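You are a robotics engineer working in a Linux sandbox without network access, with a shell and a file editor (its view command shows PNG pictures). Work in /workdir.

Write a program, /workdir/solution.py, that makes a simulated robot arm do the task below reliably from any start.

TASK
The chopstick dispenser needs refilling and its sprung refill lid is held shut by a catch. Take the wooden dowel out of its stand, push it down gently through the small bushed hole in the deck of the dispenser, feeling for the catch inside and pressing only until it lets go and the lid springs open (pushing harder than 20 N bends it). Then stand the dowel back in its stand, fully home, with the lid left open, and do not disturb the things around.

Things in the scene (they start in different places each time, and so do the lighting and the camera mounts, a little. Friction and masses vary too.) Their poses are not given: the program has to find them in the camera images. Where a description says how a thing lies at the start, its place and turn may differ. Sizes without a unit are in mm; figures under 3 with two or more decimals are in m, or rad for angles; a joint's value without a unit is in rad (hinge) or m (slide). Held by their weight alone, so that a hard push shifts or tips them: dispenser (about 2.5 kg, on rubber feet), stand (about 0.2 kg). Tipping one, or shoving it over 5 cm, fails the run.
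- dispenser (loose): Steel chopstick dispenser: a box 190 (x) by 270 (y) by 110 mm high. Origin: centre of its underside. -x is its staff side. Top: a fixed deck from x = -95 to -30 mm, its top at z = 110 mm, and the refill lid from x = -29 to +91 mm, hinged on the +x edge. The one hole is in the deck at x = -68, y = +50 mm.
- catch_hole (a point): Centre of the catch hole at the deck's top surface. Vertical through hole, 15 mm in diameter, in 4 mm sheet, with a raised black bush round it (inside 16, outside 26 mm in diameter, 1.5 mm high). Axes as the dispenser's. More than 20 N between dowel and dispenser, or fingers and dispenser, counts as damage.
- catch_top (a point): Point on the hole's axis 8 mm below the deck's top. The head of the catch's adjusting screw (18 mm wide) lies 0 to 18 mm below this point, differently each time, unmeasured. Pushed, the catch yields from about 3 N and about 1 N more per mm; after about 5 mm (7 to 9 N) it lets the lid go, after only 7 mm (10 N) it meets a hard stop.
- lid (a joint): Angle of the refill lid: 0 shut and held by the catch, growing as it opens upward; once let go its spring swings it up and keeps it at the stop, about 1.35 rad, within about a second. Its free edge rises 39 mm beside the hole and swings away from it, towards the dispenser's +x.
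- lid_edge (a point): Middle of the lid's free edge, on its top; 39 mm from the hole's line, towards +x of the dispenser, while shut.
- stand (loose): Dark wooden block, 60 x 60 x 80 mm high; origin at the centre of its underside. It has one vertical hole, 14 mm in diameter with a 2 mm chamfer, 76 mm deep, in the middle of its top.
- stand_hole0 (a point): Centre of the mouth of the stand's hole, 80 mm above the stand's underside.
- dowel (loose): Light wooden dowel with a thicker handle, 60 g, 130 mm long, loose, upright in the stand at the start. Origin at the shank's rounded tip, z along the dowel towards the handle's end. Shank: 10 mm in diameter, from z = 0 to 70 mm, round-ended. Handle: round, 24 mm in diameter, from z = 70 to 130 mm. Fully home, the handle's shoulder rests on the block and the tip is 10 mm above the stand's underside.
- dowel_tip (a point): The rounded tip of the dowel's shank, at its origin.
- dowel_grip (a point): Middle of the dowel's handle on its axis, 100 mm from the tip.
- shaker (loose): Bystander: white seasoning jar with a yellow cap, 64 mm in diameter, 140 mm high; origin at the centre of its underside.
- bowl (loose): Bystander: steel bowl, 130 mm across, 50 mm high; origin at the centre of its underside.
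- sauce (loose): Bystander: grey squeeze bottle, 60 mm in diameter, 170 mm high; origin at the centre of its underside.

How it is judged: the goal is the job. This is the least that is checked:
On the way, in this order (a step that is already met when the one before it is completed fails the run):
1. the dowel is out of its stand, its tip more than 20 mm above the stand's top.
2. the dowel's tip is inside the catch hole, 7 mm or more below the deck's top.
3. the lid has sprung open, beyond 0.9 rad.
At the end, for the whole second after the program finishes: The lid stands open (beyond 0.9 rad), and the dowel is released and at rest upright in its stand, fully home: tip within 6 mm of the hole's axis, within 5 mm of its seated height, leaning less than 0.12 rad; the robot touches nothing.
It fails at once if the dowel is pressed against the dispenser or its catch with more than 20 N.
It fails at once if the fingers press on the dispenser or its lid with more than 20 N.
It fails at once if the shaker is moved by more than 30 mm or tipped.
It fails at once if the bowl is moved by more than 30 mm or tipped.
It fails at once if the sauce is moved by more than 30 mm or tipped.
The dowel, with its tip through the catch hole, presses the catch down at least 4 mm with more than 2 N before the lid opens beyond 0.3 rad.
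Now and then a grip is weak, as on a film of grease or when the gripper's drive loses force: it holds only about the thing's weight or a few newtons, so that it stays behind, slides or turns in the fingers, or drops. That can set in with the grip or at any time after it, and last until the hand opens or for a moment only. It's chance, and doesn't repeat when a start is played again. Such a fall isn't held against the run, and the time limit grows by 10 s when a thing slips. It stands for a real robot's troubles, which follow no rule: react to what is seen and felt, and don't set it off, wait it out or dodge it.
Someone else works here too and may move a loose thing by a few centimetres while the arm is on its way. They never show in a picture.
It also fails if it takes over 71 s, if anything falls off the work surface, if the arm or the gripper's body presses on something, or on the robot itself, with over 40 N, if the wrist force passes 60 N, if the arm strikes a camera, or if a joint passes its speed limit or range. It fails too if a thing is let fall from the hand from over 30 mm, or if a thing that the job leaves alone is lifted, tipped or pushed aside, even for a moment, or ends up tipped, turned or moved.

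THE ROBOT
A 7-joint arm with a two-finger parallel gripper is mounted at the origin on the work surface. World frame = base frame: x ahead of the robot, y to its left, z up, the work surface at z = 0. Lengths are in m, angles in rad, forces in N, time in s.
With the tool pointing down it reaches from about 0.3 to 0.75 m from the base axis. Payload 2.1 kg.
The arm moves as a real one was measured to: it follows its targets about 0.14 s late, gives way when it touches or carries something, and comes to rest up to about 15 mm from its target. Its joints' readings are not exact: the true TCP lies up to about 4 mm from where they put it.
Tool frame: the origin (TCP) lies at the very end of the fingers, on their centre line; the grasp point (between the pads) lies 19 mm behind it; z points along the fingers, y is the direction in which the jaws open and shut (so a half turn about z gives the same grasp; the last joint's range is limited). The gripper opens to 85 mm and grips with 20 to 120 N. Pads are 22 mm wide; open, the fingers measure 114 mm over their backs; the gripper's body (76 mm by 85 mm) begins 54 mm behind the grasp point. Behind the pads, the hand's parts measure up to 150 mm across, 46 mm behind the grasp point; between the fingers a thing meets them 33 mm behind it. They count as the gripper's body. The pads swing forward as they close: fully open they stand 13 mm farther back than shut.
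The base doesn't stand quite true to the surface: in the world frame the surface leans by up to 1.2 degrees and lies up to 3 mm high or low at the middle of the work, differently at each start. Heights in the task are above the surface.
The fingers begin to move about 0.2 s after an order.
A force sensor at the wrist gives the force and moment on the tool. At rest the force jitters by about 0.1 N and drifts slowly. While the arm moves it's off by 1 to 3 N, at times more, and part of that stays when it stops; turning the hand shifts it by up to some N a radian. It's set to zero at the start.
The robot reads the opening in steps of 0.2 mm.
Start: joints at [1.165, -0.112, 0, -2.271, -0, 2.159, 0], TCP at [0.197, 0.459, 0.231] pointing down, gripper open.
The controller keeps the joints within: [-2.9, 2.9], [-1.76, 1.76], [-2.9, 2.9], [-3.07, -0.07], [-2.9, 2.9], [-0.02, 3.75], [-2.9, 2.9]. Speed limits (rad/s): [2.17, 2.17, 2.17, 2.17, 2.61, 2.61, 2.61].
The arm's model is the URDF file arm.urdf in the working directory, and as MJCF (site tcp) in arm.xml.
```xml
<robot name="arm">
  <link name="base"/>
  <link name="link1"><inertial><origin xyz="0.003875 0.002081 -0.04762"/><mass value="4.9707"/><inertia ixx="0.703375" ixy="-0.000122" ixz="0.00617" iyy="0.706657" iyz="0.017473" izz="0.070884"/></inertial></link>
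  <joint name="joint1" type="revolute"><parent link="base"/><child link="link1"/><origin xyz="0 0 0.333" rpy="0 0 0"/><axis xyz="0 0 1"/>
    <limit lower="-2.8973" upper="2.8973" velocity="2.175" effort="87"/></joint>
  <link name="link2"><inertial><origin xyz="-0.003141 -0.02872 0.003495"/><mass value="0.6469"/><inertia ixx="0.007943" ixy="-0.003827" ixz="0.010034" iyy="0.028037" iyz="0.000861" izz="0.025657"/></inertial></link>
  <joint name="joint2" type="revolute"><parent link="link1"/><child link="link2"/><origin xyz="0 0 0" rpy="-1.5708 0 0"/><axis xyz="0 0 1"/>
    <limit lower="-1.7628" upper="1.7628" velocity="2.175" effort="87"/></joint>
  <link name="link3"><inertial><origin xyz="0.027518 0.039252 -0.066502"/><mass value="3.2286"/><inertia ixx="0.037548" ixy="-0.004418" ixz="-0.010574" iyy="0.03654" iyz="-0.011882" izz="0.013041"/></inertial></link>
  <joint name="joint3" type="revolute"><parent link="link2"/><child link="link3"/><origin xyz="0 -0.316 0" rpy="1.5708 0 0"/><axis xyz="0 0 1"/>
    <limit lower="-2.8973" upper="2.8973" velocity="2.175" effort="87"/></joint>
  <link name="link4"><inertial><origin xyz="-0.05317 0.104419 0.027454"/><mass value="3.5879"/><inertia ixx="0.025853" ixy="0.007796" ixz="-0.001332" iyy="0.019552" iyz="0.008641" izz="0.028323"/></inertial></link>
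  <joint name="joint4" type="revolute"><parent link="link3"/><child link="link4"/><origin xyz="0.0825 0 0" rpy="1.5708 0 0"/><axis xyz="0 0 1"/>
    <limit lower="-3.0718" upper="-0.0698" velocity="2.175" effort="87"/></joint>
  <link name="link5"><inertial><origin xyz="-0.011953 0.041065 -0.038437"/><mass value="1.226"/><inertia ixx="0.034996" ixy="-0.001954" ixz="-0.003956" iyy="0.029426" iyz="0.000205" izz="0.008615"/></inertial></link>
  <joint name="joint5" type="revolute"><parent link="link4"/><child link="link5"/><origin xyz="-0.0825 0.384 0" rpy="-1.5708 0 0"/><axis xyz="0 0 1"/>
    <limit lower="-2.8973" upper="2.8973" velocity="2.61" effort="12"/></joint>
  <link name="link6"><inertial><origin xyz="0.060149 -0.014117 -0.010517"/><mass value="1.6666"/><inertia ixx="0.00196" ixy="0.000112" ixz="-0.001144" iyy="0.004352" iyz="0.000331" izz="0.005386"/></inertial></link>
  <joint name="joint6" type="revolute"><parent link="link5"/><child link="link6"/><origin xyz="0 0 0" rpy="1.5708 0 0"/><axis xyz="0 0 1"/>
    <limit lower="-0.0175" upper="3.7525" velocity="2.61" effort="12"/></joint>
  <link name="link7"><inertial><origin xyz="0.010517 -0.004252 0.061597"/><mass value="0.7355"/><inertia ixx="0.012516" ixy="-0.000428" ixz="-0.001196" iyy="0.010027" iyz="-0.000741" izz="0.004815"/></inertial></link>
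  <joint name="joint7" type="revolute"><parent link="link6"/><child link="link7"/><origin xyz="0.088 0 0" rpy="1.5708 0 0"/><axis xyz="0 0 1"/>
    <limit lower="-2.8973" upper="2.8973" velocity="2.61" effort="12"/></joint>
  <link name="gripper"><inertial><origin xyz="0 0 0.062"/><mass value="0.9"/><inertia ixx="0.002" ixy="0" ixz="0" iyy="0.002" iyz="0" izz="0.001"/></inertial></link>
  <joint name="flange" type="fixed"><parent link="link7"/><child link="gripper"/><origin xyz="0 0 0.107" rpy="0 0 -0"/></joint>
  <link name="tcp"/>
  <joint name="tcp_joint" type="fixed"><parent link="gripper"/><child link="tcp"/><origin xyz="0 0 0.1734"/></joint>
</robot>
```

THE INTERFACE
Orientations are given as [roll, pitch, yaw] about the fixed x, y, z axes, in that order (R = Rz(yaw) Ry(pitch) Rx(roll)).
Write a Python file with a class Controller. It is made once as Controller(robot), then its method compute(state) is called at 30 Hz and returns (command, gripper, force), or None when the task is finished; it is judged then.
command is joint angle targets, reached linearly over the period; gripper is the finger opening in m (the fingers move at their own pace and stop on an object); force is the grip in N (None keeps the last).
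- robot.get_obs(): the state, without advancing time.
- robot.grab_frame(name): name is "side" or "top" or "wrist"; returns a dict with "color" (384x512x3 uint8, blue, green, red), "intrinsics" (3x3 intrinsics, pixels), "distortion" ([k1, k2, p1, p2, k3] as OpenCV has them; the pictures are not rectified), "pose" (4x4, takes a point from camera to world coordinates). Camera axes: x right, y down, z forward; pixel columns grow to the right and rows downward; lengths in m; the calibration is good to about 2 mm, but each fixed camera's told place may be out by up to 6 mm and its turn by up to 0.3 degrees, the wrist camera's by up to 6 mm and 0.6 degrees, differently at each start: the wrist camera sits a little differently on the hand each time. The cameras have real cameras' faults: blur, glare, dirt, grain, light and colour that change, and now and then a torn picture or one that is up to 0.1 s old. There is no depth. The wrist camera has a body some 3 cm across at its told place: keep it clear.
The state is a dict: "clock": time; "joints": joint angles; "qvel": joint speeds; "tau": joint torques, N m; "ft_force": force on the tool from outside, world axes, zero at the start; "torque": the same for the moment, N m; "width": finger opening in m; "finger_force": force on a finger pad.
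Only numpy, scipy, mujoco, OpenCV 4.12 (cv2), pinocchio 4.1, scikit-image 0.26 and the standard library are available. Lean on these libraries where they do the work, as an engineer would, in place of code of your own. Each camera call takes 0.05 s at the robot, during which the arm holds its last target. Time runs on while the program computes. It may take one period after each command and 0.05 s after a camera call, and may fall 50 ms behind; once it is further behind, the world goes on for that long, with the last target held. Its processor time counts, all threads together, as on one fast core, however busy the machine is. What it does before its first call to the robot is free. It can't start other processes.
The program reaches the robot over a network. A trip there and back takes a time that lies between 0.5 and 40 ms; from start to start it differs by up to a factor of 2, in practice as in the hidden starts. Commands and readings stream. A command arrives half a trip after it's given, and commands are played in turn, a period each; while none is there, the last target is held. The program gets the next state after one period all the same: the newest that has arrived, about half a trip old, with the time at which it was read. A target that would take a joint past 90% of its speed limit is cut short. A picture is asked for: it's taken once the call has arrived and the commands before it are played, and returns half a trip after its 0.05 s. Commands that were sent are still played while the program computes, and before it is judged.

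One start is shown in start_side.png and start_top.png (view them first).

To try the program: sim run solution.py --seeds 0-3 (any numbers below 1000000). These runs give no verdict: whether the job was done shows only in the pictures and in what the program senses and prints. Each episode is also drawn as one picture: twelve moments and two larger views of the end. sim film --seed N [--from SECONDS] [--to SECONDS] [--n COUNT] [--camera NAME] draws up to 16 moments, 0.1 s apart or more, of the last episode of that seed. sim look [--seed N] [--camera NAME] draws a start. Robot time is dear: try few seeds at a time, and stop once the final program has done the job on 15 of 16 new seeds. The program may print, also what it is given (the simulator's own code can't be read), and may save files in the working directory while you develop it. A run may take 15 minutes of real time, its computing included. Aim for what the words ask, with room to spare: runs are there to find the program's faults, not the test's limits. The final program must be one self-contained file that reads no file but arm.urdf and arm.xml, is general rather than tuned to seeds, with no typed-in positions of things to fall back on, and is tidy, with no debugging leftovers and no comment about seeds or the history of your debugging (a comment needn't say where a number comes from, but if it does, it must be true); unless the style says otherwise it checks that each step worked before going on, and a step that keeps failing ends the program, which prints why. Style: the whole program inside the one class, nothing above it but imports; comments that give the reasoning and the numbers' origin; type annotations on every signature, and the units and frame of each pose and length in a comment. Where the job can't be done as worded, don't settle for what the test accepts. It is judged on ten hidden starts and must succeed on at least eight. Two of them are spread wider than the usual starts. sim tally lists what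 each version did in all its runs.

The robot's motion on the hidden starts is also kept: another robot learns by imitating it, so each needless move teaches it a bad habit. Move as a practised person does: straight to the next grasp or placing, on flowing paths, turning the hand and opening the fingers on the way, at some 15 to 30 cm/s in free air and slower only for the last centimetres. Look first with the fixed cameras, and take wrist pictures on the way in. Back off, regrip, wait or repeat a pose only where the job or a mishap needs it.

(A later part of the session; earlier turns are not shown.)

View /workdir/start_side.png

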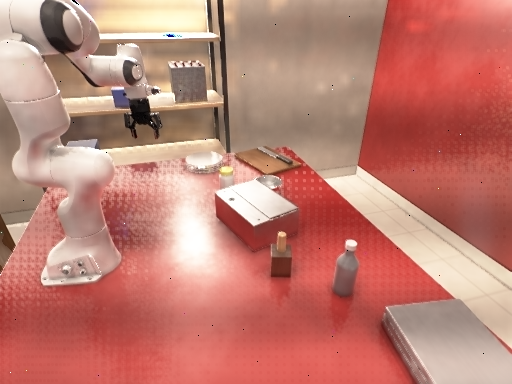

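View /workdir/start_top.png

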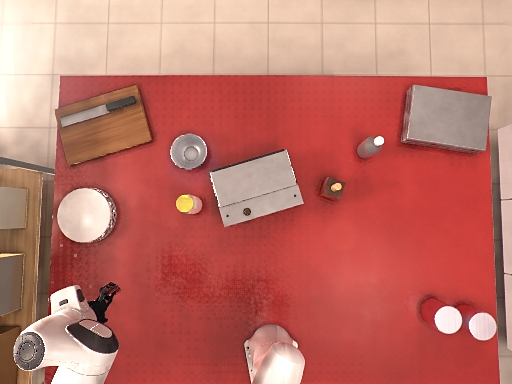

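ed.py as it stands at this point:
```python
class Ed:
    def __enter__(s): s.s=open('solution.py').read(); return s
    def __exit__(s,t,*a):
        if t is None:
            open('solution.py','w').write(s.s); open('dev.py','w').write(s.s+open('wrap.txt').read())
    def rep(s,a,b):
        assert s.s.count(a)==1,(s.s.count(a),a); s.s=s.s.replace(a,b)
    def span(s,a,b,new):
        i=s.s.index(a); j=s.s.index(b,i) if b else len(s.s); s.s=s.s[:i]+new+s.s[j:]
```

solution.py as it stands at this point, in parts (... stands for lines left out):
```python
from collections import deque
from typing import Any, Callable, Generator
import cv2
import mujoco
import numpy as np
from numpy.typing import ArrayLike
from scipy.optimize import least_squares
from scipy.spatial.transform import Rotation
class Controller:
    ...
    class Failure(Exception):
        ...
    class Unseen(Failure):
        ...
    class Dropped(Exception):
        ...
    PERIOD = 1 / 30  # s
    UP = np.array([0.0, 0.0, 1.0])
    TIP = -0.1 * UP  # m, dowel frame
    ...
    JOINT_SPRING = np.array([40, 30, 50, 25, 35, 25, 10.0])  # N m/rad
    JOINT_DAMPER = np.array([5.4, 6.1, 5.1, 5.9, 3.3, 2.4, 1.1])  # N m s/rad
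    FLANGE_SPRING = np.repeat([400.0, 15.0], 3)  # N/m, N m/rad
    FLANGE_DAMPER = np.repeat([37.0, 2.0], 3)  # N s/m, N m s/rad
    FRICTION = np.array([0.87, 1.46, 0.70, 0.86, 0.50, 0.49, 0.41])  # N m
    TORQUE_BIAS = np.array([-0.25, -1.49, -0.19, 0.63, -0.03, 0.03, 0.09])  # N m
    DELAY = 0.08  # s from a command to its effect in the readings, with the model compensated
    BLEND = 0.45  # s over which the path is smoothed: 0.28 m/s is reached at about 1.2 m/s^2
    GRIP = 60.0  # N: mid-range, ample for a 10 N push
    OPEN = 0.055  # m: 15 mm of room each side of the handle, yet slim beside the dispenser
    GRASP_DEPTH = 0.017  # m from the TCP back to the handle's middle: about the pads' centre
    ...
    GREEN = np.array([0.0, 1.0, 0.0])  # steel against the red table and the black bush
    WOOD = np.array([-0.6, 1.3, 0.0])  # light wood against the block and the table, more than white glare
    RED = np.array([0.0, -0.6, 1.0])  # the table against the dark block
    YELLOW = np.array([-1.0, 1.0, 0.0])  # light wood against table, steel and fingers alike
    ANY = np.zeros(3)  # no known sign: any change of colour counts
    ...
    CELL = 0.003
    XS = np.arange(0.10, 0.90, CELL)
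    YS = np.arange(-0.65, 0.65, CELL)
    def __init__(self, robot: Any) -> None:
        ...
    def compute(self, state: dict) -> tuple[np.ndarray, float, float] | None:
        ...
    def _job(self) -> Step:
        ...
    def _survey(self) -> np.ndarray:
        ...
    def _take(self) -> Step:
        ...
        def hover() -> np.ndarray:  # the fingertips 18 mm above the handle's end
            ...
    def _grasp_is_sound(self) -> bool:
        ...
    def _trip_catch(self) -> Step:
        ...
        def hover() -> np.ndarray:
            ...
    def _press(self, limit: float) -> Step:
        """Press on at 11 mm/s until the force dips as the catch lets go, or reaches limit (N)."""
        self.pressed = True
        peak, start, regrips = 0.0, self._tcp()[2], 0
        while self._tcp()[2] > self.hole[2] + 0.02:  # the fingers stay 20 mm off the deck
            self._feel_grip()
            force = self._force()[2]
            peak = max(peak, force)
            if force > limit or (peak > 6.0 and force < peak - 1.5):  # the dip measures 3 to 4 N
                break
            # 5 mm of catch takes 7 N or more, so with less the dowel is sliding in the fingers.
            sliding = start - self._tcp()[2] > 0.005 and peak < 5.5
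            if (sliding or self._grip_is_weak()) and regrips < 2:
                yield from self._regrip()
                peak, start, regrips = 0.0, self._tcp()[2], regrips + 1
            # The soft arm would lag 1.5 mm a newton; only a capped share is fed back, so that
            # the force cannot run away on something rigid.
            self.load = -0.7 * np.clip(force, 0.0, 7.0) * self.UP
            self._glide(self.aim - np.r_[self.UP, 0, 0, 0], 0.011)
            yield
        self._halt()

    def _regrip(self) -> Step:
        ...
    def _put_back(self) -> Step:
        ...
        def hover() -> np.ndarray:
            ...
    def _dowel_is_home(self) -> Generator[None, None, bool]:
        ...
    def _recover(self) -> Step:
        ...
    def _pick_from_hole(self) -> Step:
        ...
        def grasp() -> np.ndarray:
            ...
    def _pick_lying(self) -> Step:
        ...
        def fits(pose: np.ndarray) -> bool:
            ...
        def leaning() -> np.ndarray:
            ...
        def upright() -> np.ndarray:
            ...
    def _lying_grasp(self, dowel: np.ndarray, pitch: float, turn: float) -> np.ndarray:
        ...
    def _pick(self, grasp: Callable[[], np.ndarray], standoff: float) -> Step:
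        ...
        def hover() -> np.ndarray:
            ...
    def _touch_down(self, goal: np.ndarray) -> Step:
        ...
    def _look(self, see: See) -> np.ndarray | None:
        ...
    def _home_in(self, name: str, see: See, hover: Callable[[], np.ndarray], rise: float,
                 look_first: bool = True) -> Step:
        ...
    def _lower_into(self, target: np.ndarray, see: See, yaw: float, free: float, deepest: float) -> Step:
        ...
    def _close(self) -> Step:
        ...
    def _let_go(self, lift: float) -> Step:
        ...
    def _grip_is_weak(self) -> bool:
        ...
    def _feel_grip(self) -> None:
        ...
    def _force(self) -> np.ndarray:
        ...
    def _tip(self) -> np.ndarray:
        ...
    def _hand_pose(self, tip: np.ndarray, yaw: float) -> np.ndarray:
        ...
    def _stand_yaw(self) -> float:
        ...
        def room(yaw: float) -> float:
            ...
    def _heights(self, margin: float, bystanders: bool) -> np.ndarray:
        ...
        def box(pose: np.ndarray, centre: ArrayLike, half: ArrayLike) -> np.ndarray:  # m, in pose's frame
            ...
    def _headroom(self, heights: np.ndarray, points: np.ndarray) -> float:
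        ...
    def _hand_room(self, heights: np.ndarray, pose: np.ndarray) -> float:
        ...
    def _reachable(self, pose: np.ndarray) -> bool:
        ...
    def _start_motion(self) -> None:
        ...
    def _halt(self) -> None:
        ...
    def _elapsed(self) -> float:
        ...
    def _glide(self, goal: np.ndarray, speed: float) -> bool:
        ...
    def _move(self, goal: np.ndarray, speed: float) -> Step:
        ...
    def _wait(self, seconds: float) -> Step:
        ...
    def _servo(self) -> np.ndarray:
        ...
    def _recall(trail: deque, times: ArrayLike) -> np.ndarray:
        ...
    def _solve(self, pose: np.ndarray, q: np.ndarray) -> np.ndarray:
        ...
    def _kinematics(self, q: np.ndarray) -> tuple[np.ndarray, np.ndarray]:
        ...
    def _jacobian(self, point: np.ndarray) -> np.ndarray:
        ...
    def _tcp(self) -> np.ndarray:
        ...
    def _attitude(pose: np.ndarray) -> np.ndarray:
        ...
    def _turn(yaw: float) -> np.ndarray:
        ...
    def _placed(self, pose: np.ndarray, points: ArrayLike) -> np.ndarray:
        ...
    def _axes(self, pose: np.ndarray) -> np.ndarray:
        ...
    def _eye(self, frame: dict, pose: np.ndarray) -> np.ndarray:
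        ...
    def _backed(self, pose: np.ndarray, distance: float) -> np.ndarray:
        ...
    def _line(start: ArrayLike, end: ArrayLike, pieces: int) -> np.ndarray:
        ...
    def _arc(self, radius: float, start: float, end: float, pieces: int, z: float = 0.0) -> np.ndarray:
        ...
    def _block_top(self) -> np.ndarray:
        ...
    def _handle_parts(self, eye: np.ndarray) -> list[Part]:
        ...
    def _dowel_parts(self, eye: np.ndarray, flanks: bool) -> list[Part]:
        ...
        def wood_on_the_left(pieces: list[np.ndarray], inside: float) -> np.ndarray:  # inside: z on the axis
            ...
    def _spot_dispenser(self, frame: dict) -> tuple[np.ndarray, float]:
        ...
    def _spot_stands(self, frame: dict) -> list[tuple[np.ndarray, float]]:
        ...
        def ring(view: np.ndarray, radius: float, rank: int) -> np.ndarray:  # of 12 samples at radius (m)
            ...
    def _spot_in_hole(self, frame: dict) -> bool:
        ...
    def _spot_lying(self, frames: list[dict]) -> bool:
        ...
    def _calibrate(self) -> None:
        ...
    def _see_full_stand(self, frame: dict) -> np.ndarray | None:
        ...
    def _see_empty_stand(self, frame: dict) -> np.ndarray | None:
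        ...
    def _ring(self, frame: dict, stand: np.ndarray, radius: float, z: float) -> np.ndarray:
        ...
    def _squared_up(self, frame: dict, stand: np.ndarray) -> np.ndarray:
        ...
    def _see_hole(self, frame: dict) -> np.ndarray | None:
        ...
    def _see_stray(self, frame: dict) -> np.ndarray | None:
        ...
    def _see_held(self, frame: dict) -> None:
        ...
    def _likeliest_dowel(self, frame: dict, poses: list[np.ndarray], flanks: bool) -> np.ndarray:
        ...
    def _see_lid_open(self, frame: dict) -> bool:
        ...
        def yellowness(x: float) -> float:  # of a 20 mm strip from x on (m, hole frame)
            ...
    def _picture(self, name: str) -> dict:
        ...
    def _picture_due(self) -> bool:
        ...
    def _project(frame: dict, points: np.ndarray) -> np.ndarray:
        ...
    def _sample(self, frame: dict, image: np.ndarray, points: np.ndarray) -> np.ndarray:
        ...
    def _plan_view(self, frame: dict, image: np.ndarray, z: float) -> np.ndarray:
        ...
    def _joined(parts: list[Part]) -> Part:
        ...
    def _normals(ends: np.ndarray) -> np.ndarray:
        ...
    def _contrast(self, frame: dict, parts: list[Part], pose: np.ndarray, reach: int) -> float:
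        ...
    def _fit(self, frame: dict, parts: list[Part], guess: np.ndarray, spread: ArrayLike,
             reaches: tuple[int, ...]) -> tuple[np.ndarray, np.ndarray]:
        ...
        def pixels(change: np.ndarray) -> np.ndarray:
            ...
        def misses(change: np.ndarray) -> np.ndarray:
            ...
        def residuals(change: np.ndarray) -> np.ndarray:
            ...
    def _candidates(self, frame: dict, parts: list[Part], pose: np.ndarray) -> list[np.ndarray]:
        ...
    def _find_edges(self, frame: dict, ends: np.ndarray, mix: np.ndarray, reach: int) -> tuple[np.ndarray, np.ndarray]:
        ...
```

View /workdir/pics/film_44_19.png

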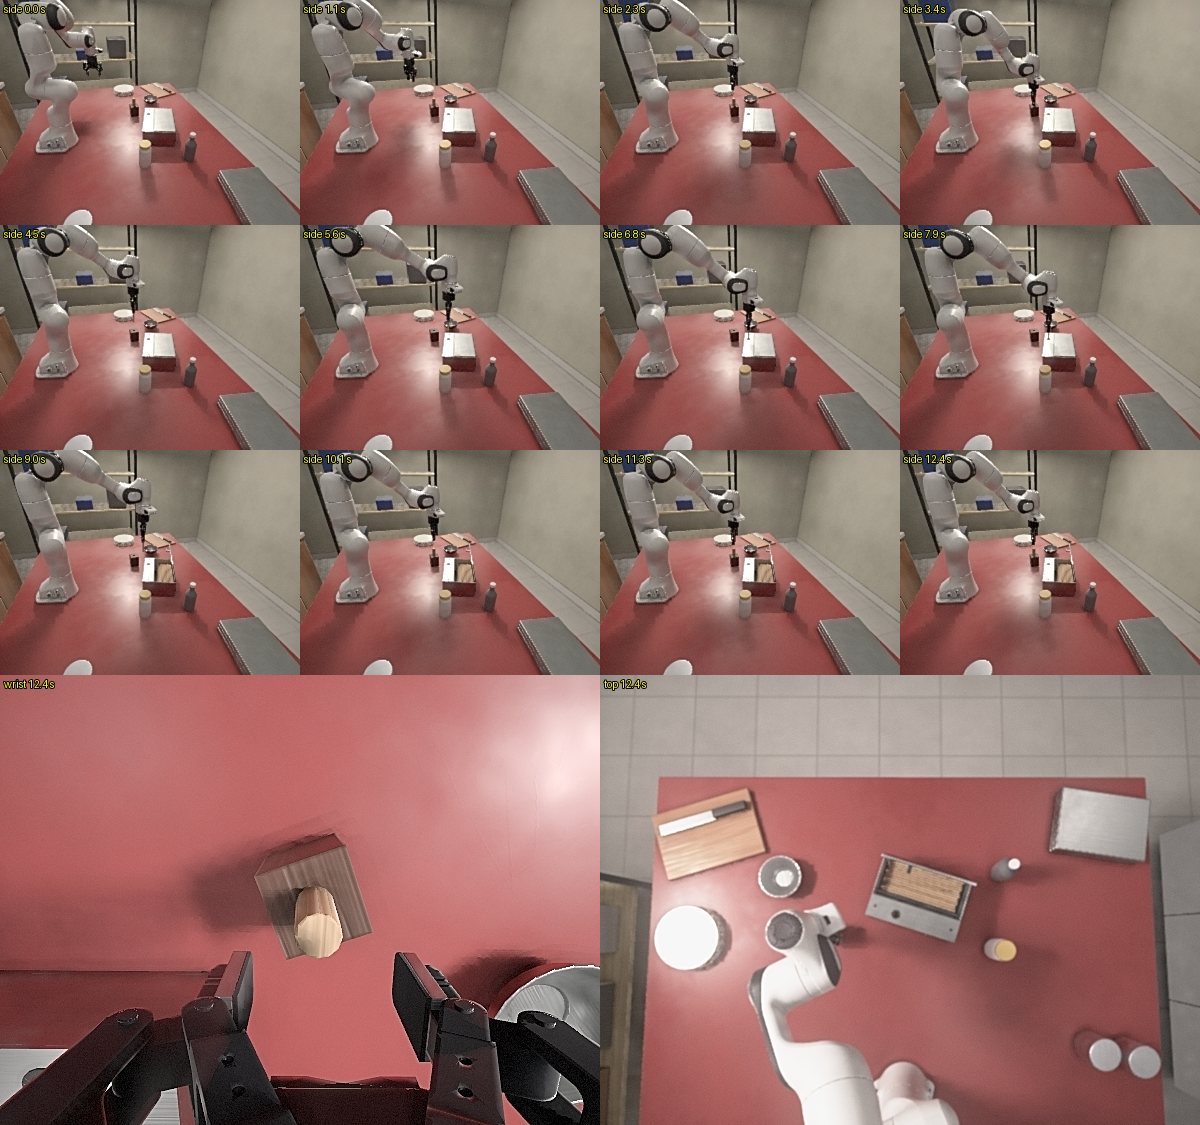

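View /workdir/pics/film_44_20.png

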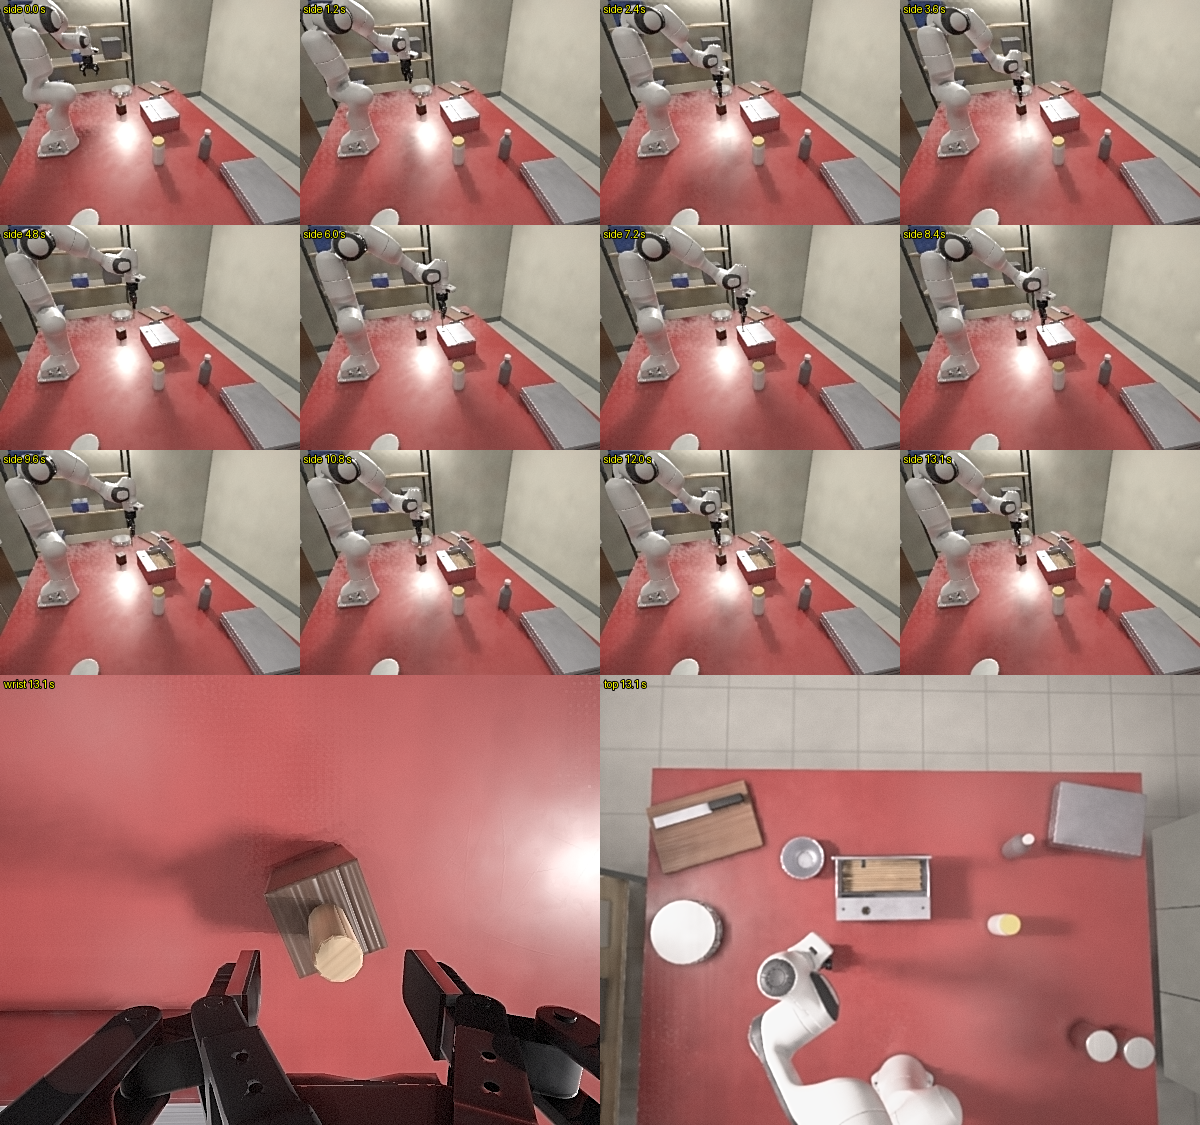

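```bash
cd /workdir && python - <<'E'
from ed import Ed
with Ed() as e:
    e.rep("The soft arm would lag 1.5 mm a newton; only","The soft arm would lag about 2 mm a newton; only")
E
cat mk.py; python mk.py drop _put_back 0.35 && sim run dev2.py --seeds 23
```

```text
import sys
M={
'stand':'''
    def _tamper(s,out):
        if not hasattr(s,'t0') and s.ph[-2:]==['_take','_move'] and s.holding: s.t0=s.now
        if hasattr(s,'t0') and s.now<s.t0+.45: return out[0],.03,out[2]
        return out
''',
'hole':'''
    def _tamper(s,out):
        if not hasattr(s,'t0') and '_press' in s.ph: s.t0=s.now
        if hasattr(s,'t0') and s.now<s.t0+.1: return out[0],.027,out[2]
        return out
    def _press(s,limit):
        if hasattr(s,'t0'): yield from super()._press(limit); return
        yield from s._wait(.3); 
        s.holding=False; s.opening=.027; yield from s._wait(.3)
        yield from s._move(s.aim+[0,0,.07,0,0,0],.15); yield from s._wait(.3); s.opening=0; s.holding=True; yield from s._wait(.5); s._feel_grip()
''',
'regrip':'''
    def _mischief(s,st):
        if hasattr(s,'ph') and s.ph[-1]=='_press' and not hasattr(s,'t0'): s.t0=1; st['finger_force']=15.; print('forced regrip',s.now)
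''',
'drop':'''
    def _tamper(s,out):
        if not hasattr(s,'t0') and s.ph[-2:]==[%r,'_home_in']: s.t0=s.now+%s
        if hasattr(s,'t0') and s.t0<s.now<s.t0+.3: return out[0],.028,out[2]
        return out
'''}
m=M[sys.argv[1]]
if sys.argv[1]=='drop': m=m%(sys.argv[2],sys.argv[3])
open('dev2.py','w').write(open('solution.py').read()+open('wrap.txt').read()+m)
seed 23: ran (15.42 s, 0.44 s of it while the program computed)
  peaks (forces smoothed over 0.04 s; joint_speed as a share of its limit): {'wrist_N': 6.56, 'joint_speed': 0.39}; upsets: ['dispenser was moved 27 mm at 2.4 s']
  printed:
    lid 10.66 True
    The dowel slipped out of the fingers at 11.9 s.
    Giving up: the dowel fell where the hand cannot get at it.
    d/r1799216253776955105.pkl
seed 23 drawn, picture: /workdir/pics/film_47_23.png
1 run
```

View /workdir/pics/film_47_23.png

```bash
cd /workdir && cat wrap.txt; cat show.py
```

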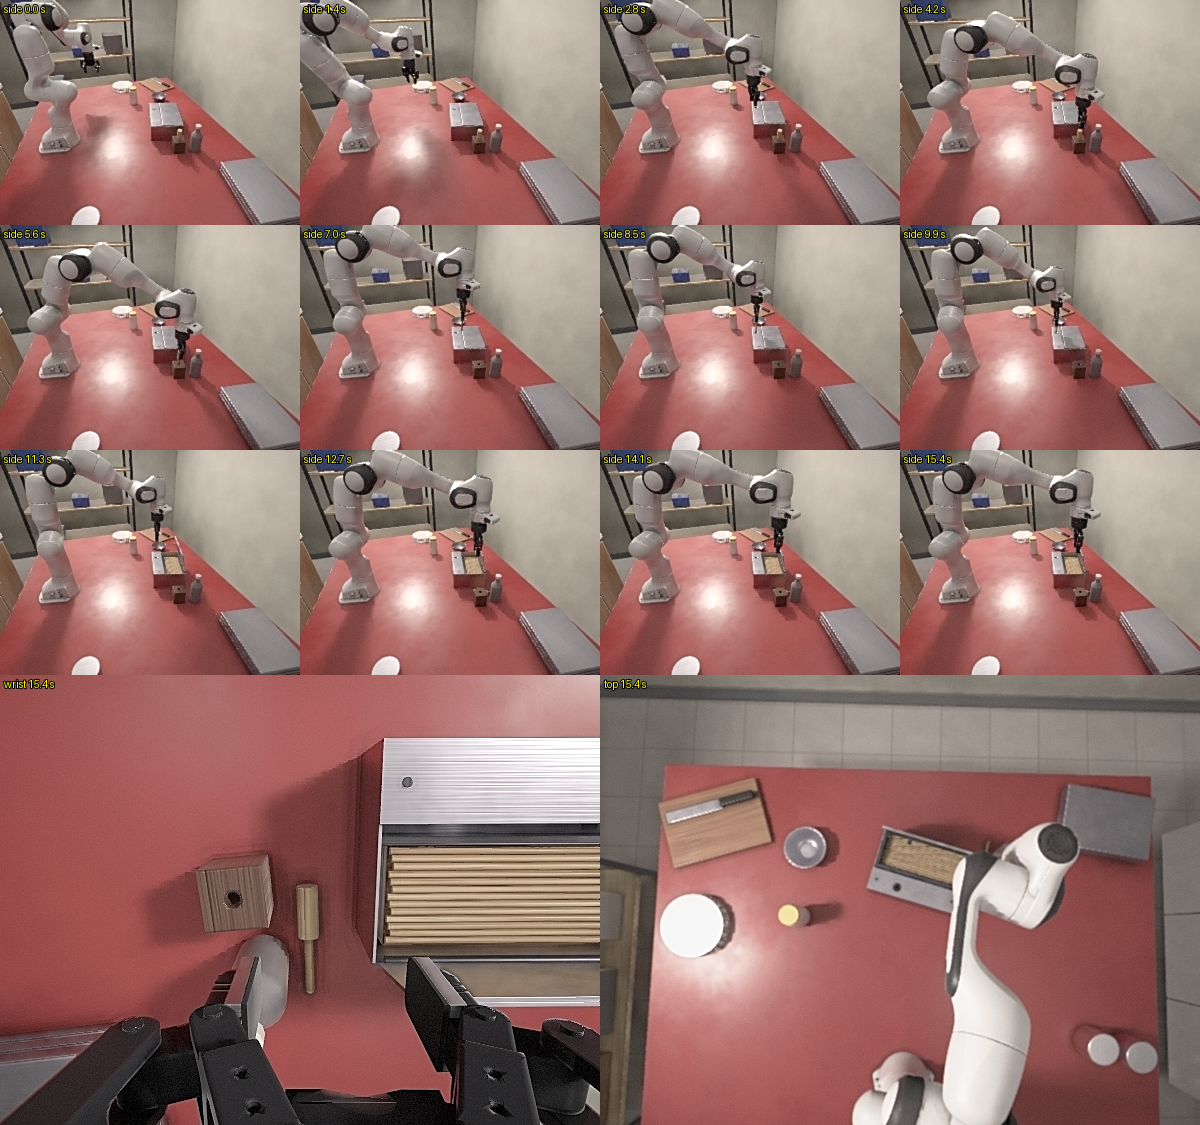

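```text

import pickle, time, sys
_Base = Controller
class Controller(_Base):
    def __init__(s, robot):
        super().__init__(robot); s.L=[]; s.F=[]
    def _picture(s, name):
        f=super()._picture(name)
        s.F.append(dict({k:v for k,v in f.items() if k!='smooth'},name=name,t=s.state['clock'],width=s.state['width'],fits=[],phase=s._phase())); f['rec']=s.F[-1]; s.F[-1]['tool']=f.get('hand',np.eye(4)); return f
    def _phase(s):
        g=sys._getframe(); n=[]
        while g:
            n.append(g.f_code.co_name); g=g.f_back
        return n
    def _fit(s, frame, parts, guess, *a, **k):
        t=time.process_time(); x,q=super()._fit(frame,parts,guess,*a,**k); t=time.process_time()-t
        if 'rec' in frame: frame['rec']['fits'].append(dict(who=sys._getframe(1).f_code.co_name,x=x,q=q,guess=guess.copy(),t=t,px=s._project(frame,s._placed(x,np.concatenate([p for p,_ in parts])))))
        return x,q
    def _see_lid_open(s,f):
        r=super()._see_lid_open(f); print('lid',round(s.now,2),r); return r
    def compute(s, st):
        try:
            s._mischief(st); out=super().compute(st)
        except Exception:
            import traceback; print(traceback.format_exc()); out=None
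        if out is None:
            fn=f'd/r{time.time_ns()}.pkl'; pickle.dump((s.L,s.F),open(fn,'wb')); print(fn); return None
        g=s.script; n=[]
        while g is not None and hasattr(g,'gi_code'): n.append(g.gi_code.co_name); g=g.gi_yieldfrom
        s.ph=n
        p,R=s._kinematics(s.state['joints'])
        s.L.append(dict(s.state,cmd=out[0],open=out[1],aim=s.aim.copy(),ref=s.ref.copy(),p=p,R=R,ph='/'.join(n[1:]),trim=s.trim.copy()))
        return s._tamper(out)
    def _mischief(s,st): pass
    def _tamper(s,out): return out
from lib import *
import sys
def load(k): 
    fs=sorted(glob.glob('d/r*.pkl')); return pickle.load(open(fs[k],'rb'))
def sheet(F,fn='m.png',crop=(60,330,100,440),k=1.5,n=4):
    ims=[]
    for f in F:
        im=cv2.resize(f['color'],None,fx=k,fy=k,interpolation=cv2.INTER_CUBIC); last={}
        for ft in f['fits']: last[ft['who']]=ft
        for ft in last.values():
            for a,b in ft['px']: cv2.line(im,tuple(((a+.5)*k).astype(int)),tuple(((b+.5)*k).astype(int)),(0,255,0),1)
        im=im[int(crop[0]*k):int(crop[1]*k),int(crop[2]*k):int(crop[3]*k)].copy()
        cv2.putText(im,f"{f['t']:.2f} "+' '.join(str(ft['q'].round(2)) for ft in last.values()),(3,14),0,.45,(255,0,0),1); ims.append(im)
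    cv2.imwrite(fn,tile(ims,n))
def fits(F):
    for f in F:
        last={}
        for ft in f['fits']: last[ft['who']]=ft
        print(f"{f['t']:.2f}",f['name'],(f['tool'][:3,3]*1e3).round(1) if 'tool' in f else '',*[f"{w} {(ft['x']*1e3).round(1)} {ft['q'].round(2)}" for w,ft in last.items()],f"{1e3*sum(ft['t'] for ft in f['fits']):.0f}ms")
def trace(L,t0=0,t1=99,step=3):
    for l in L[::step]:
        if t0<=l['clock']<=t1: print(f"{l['clock']:.2f}",(l['p']*1e3).round(1),(1e3*(l['p']-l['ref'][:3])).round(1),l['ft_force'].round(1),f"w{l['width']*1e3:.1f} f{l['finger_force']:.0f}",l['ph'])
```

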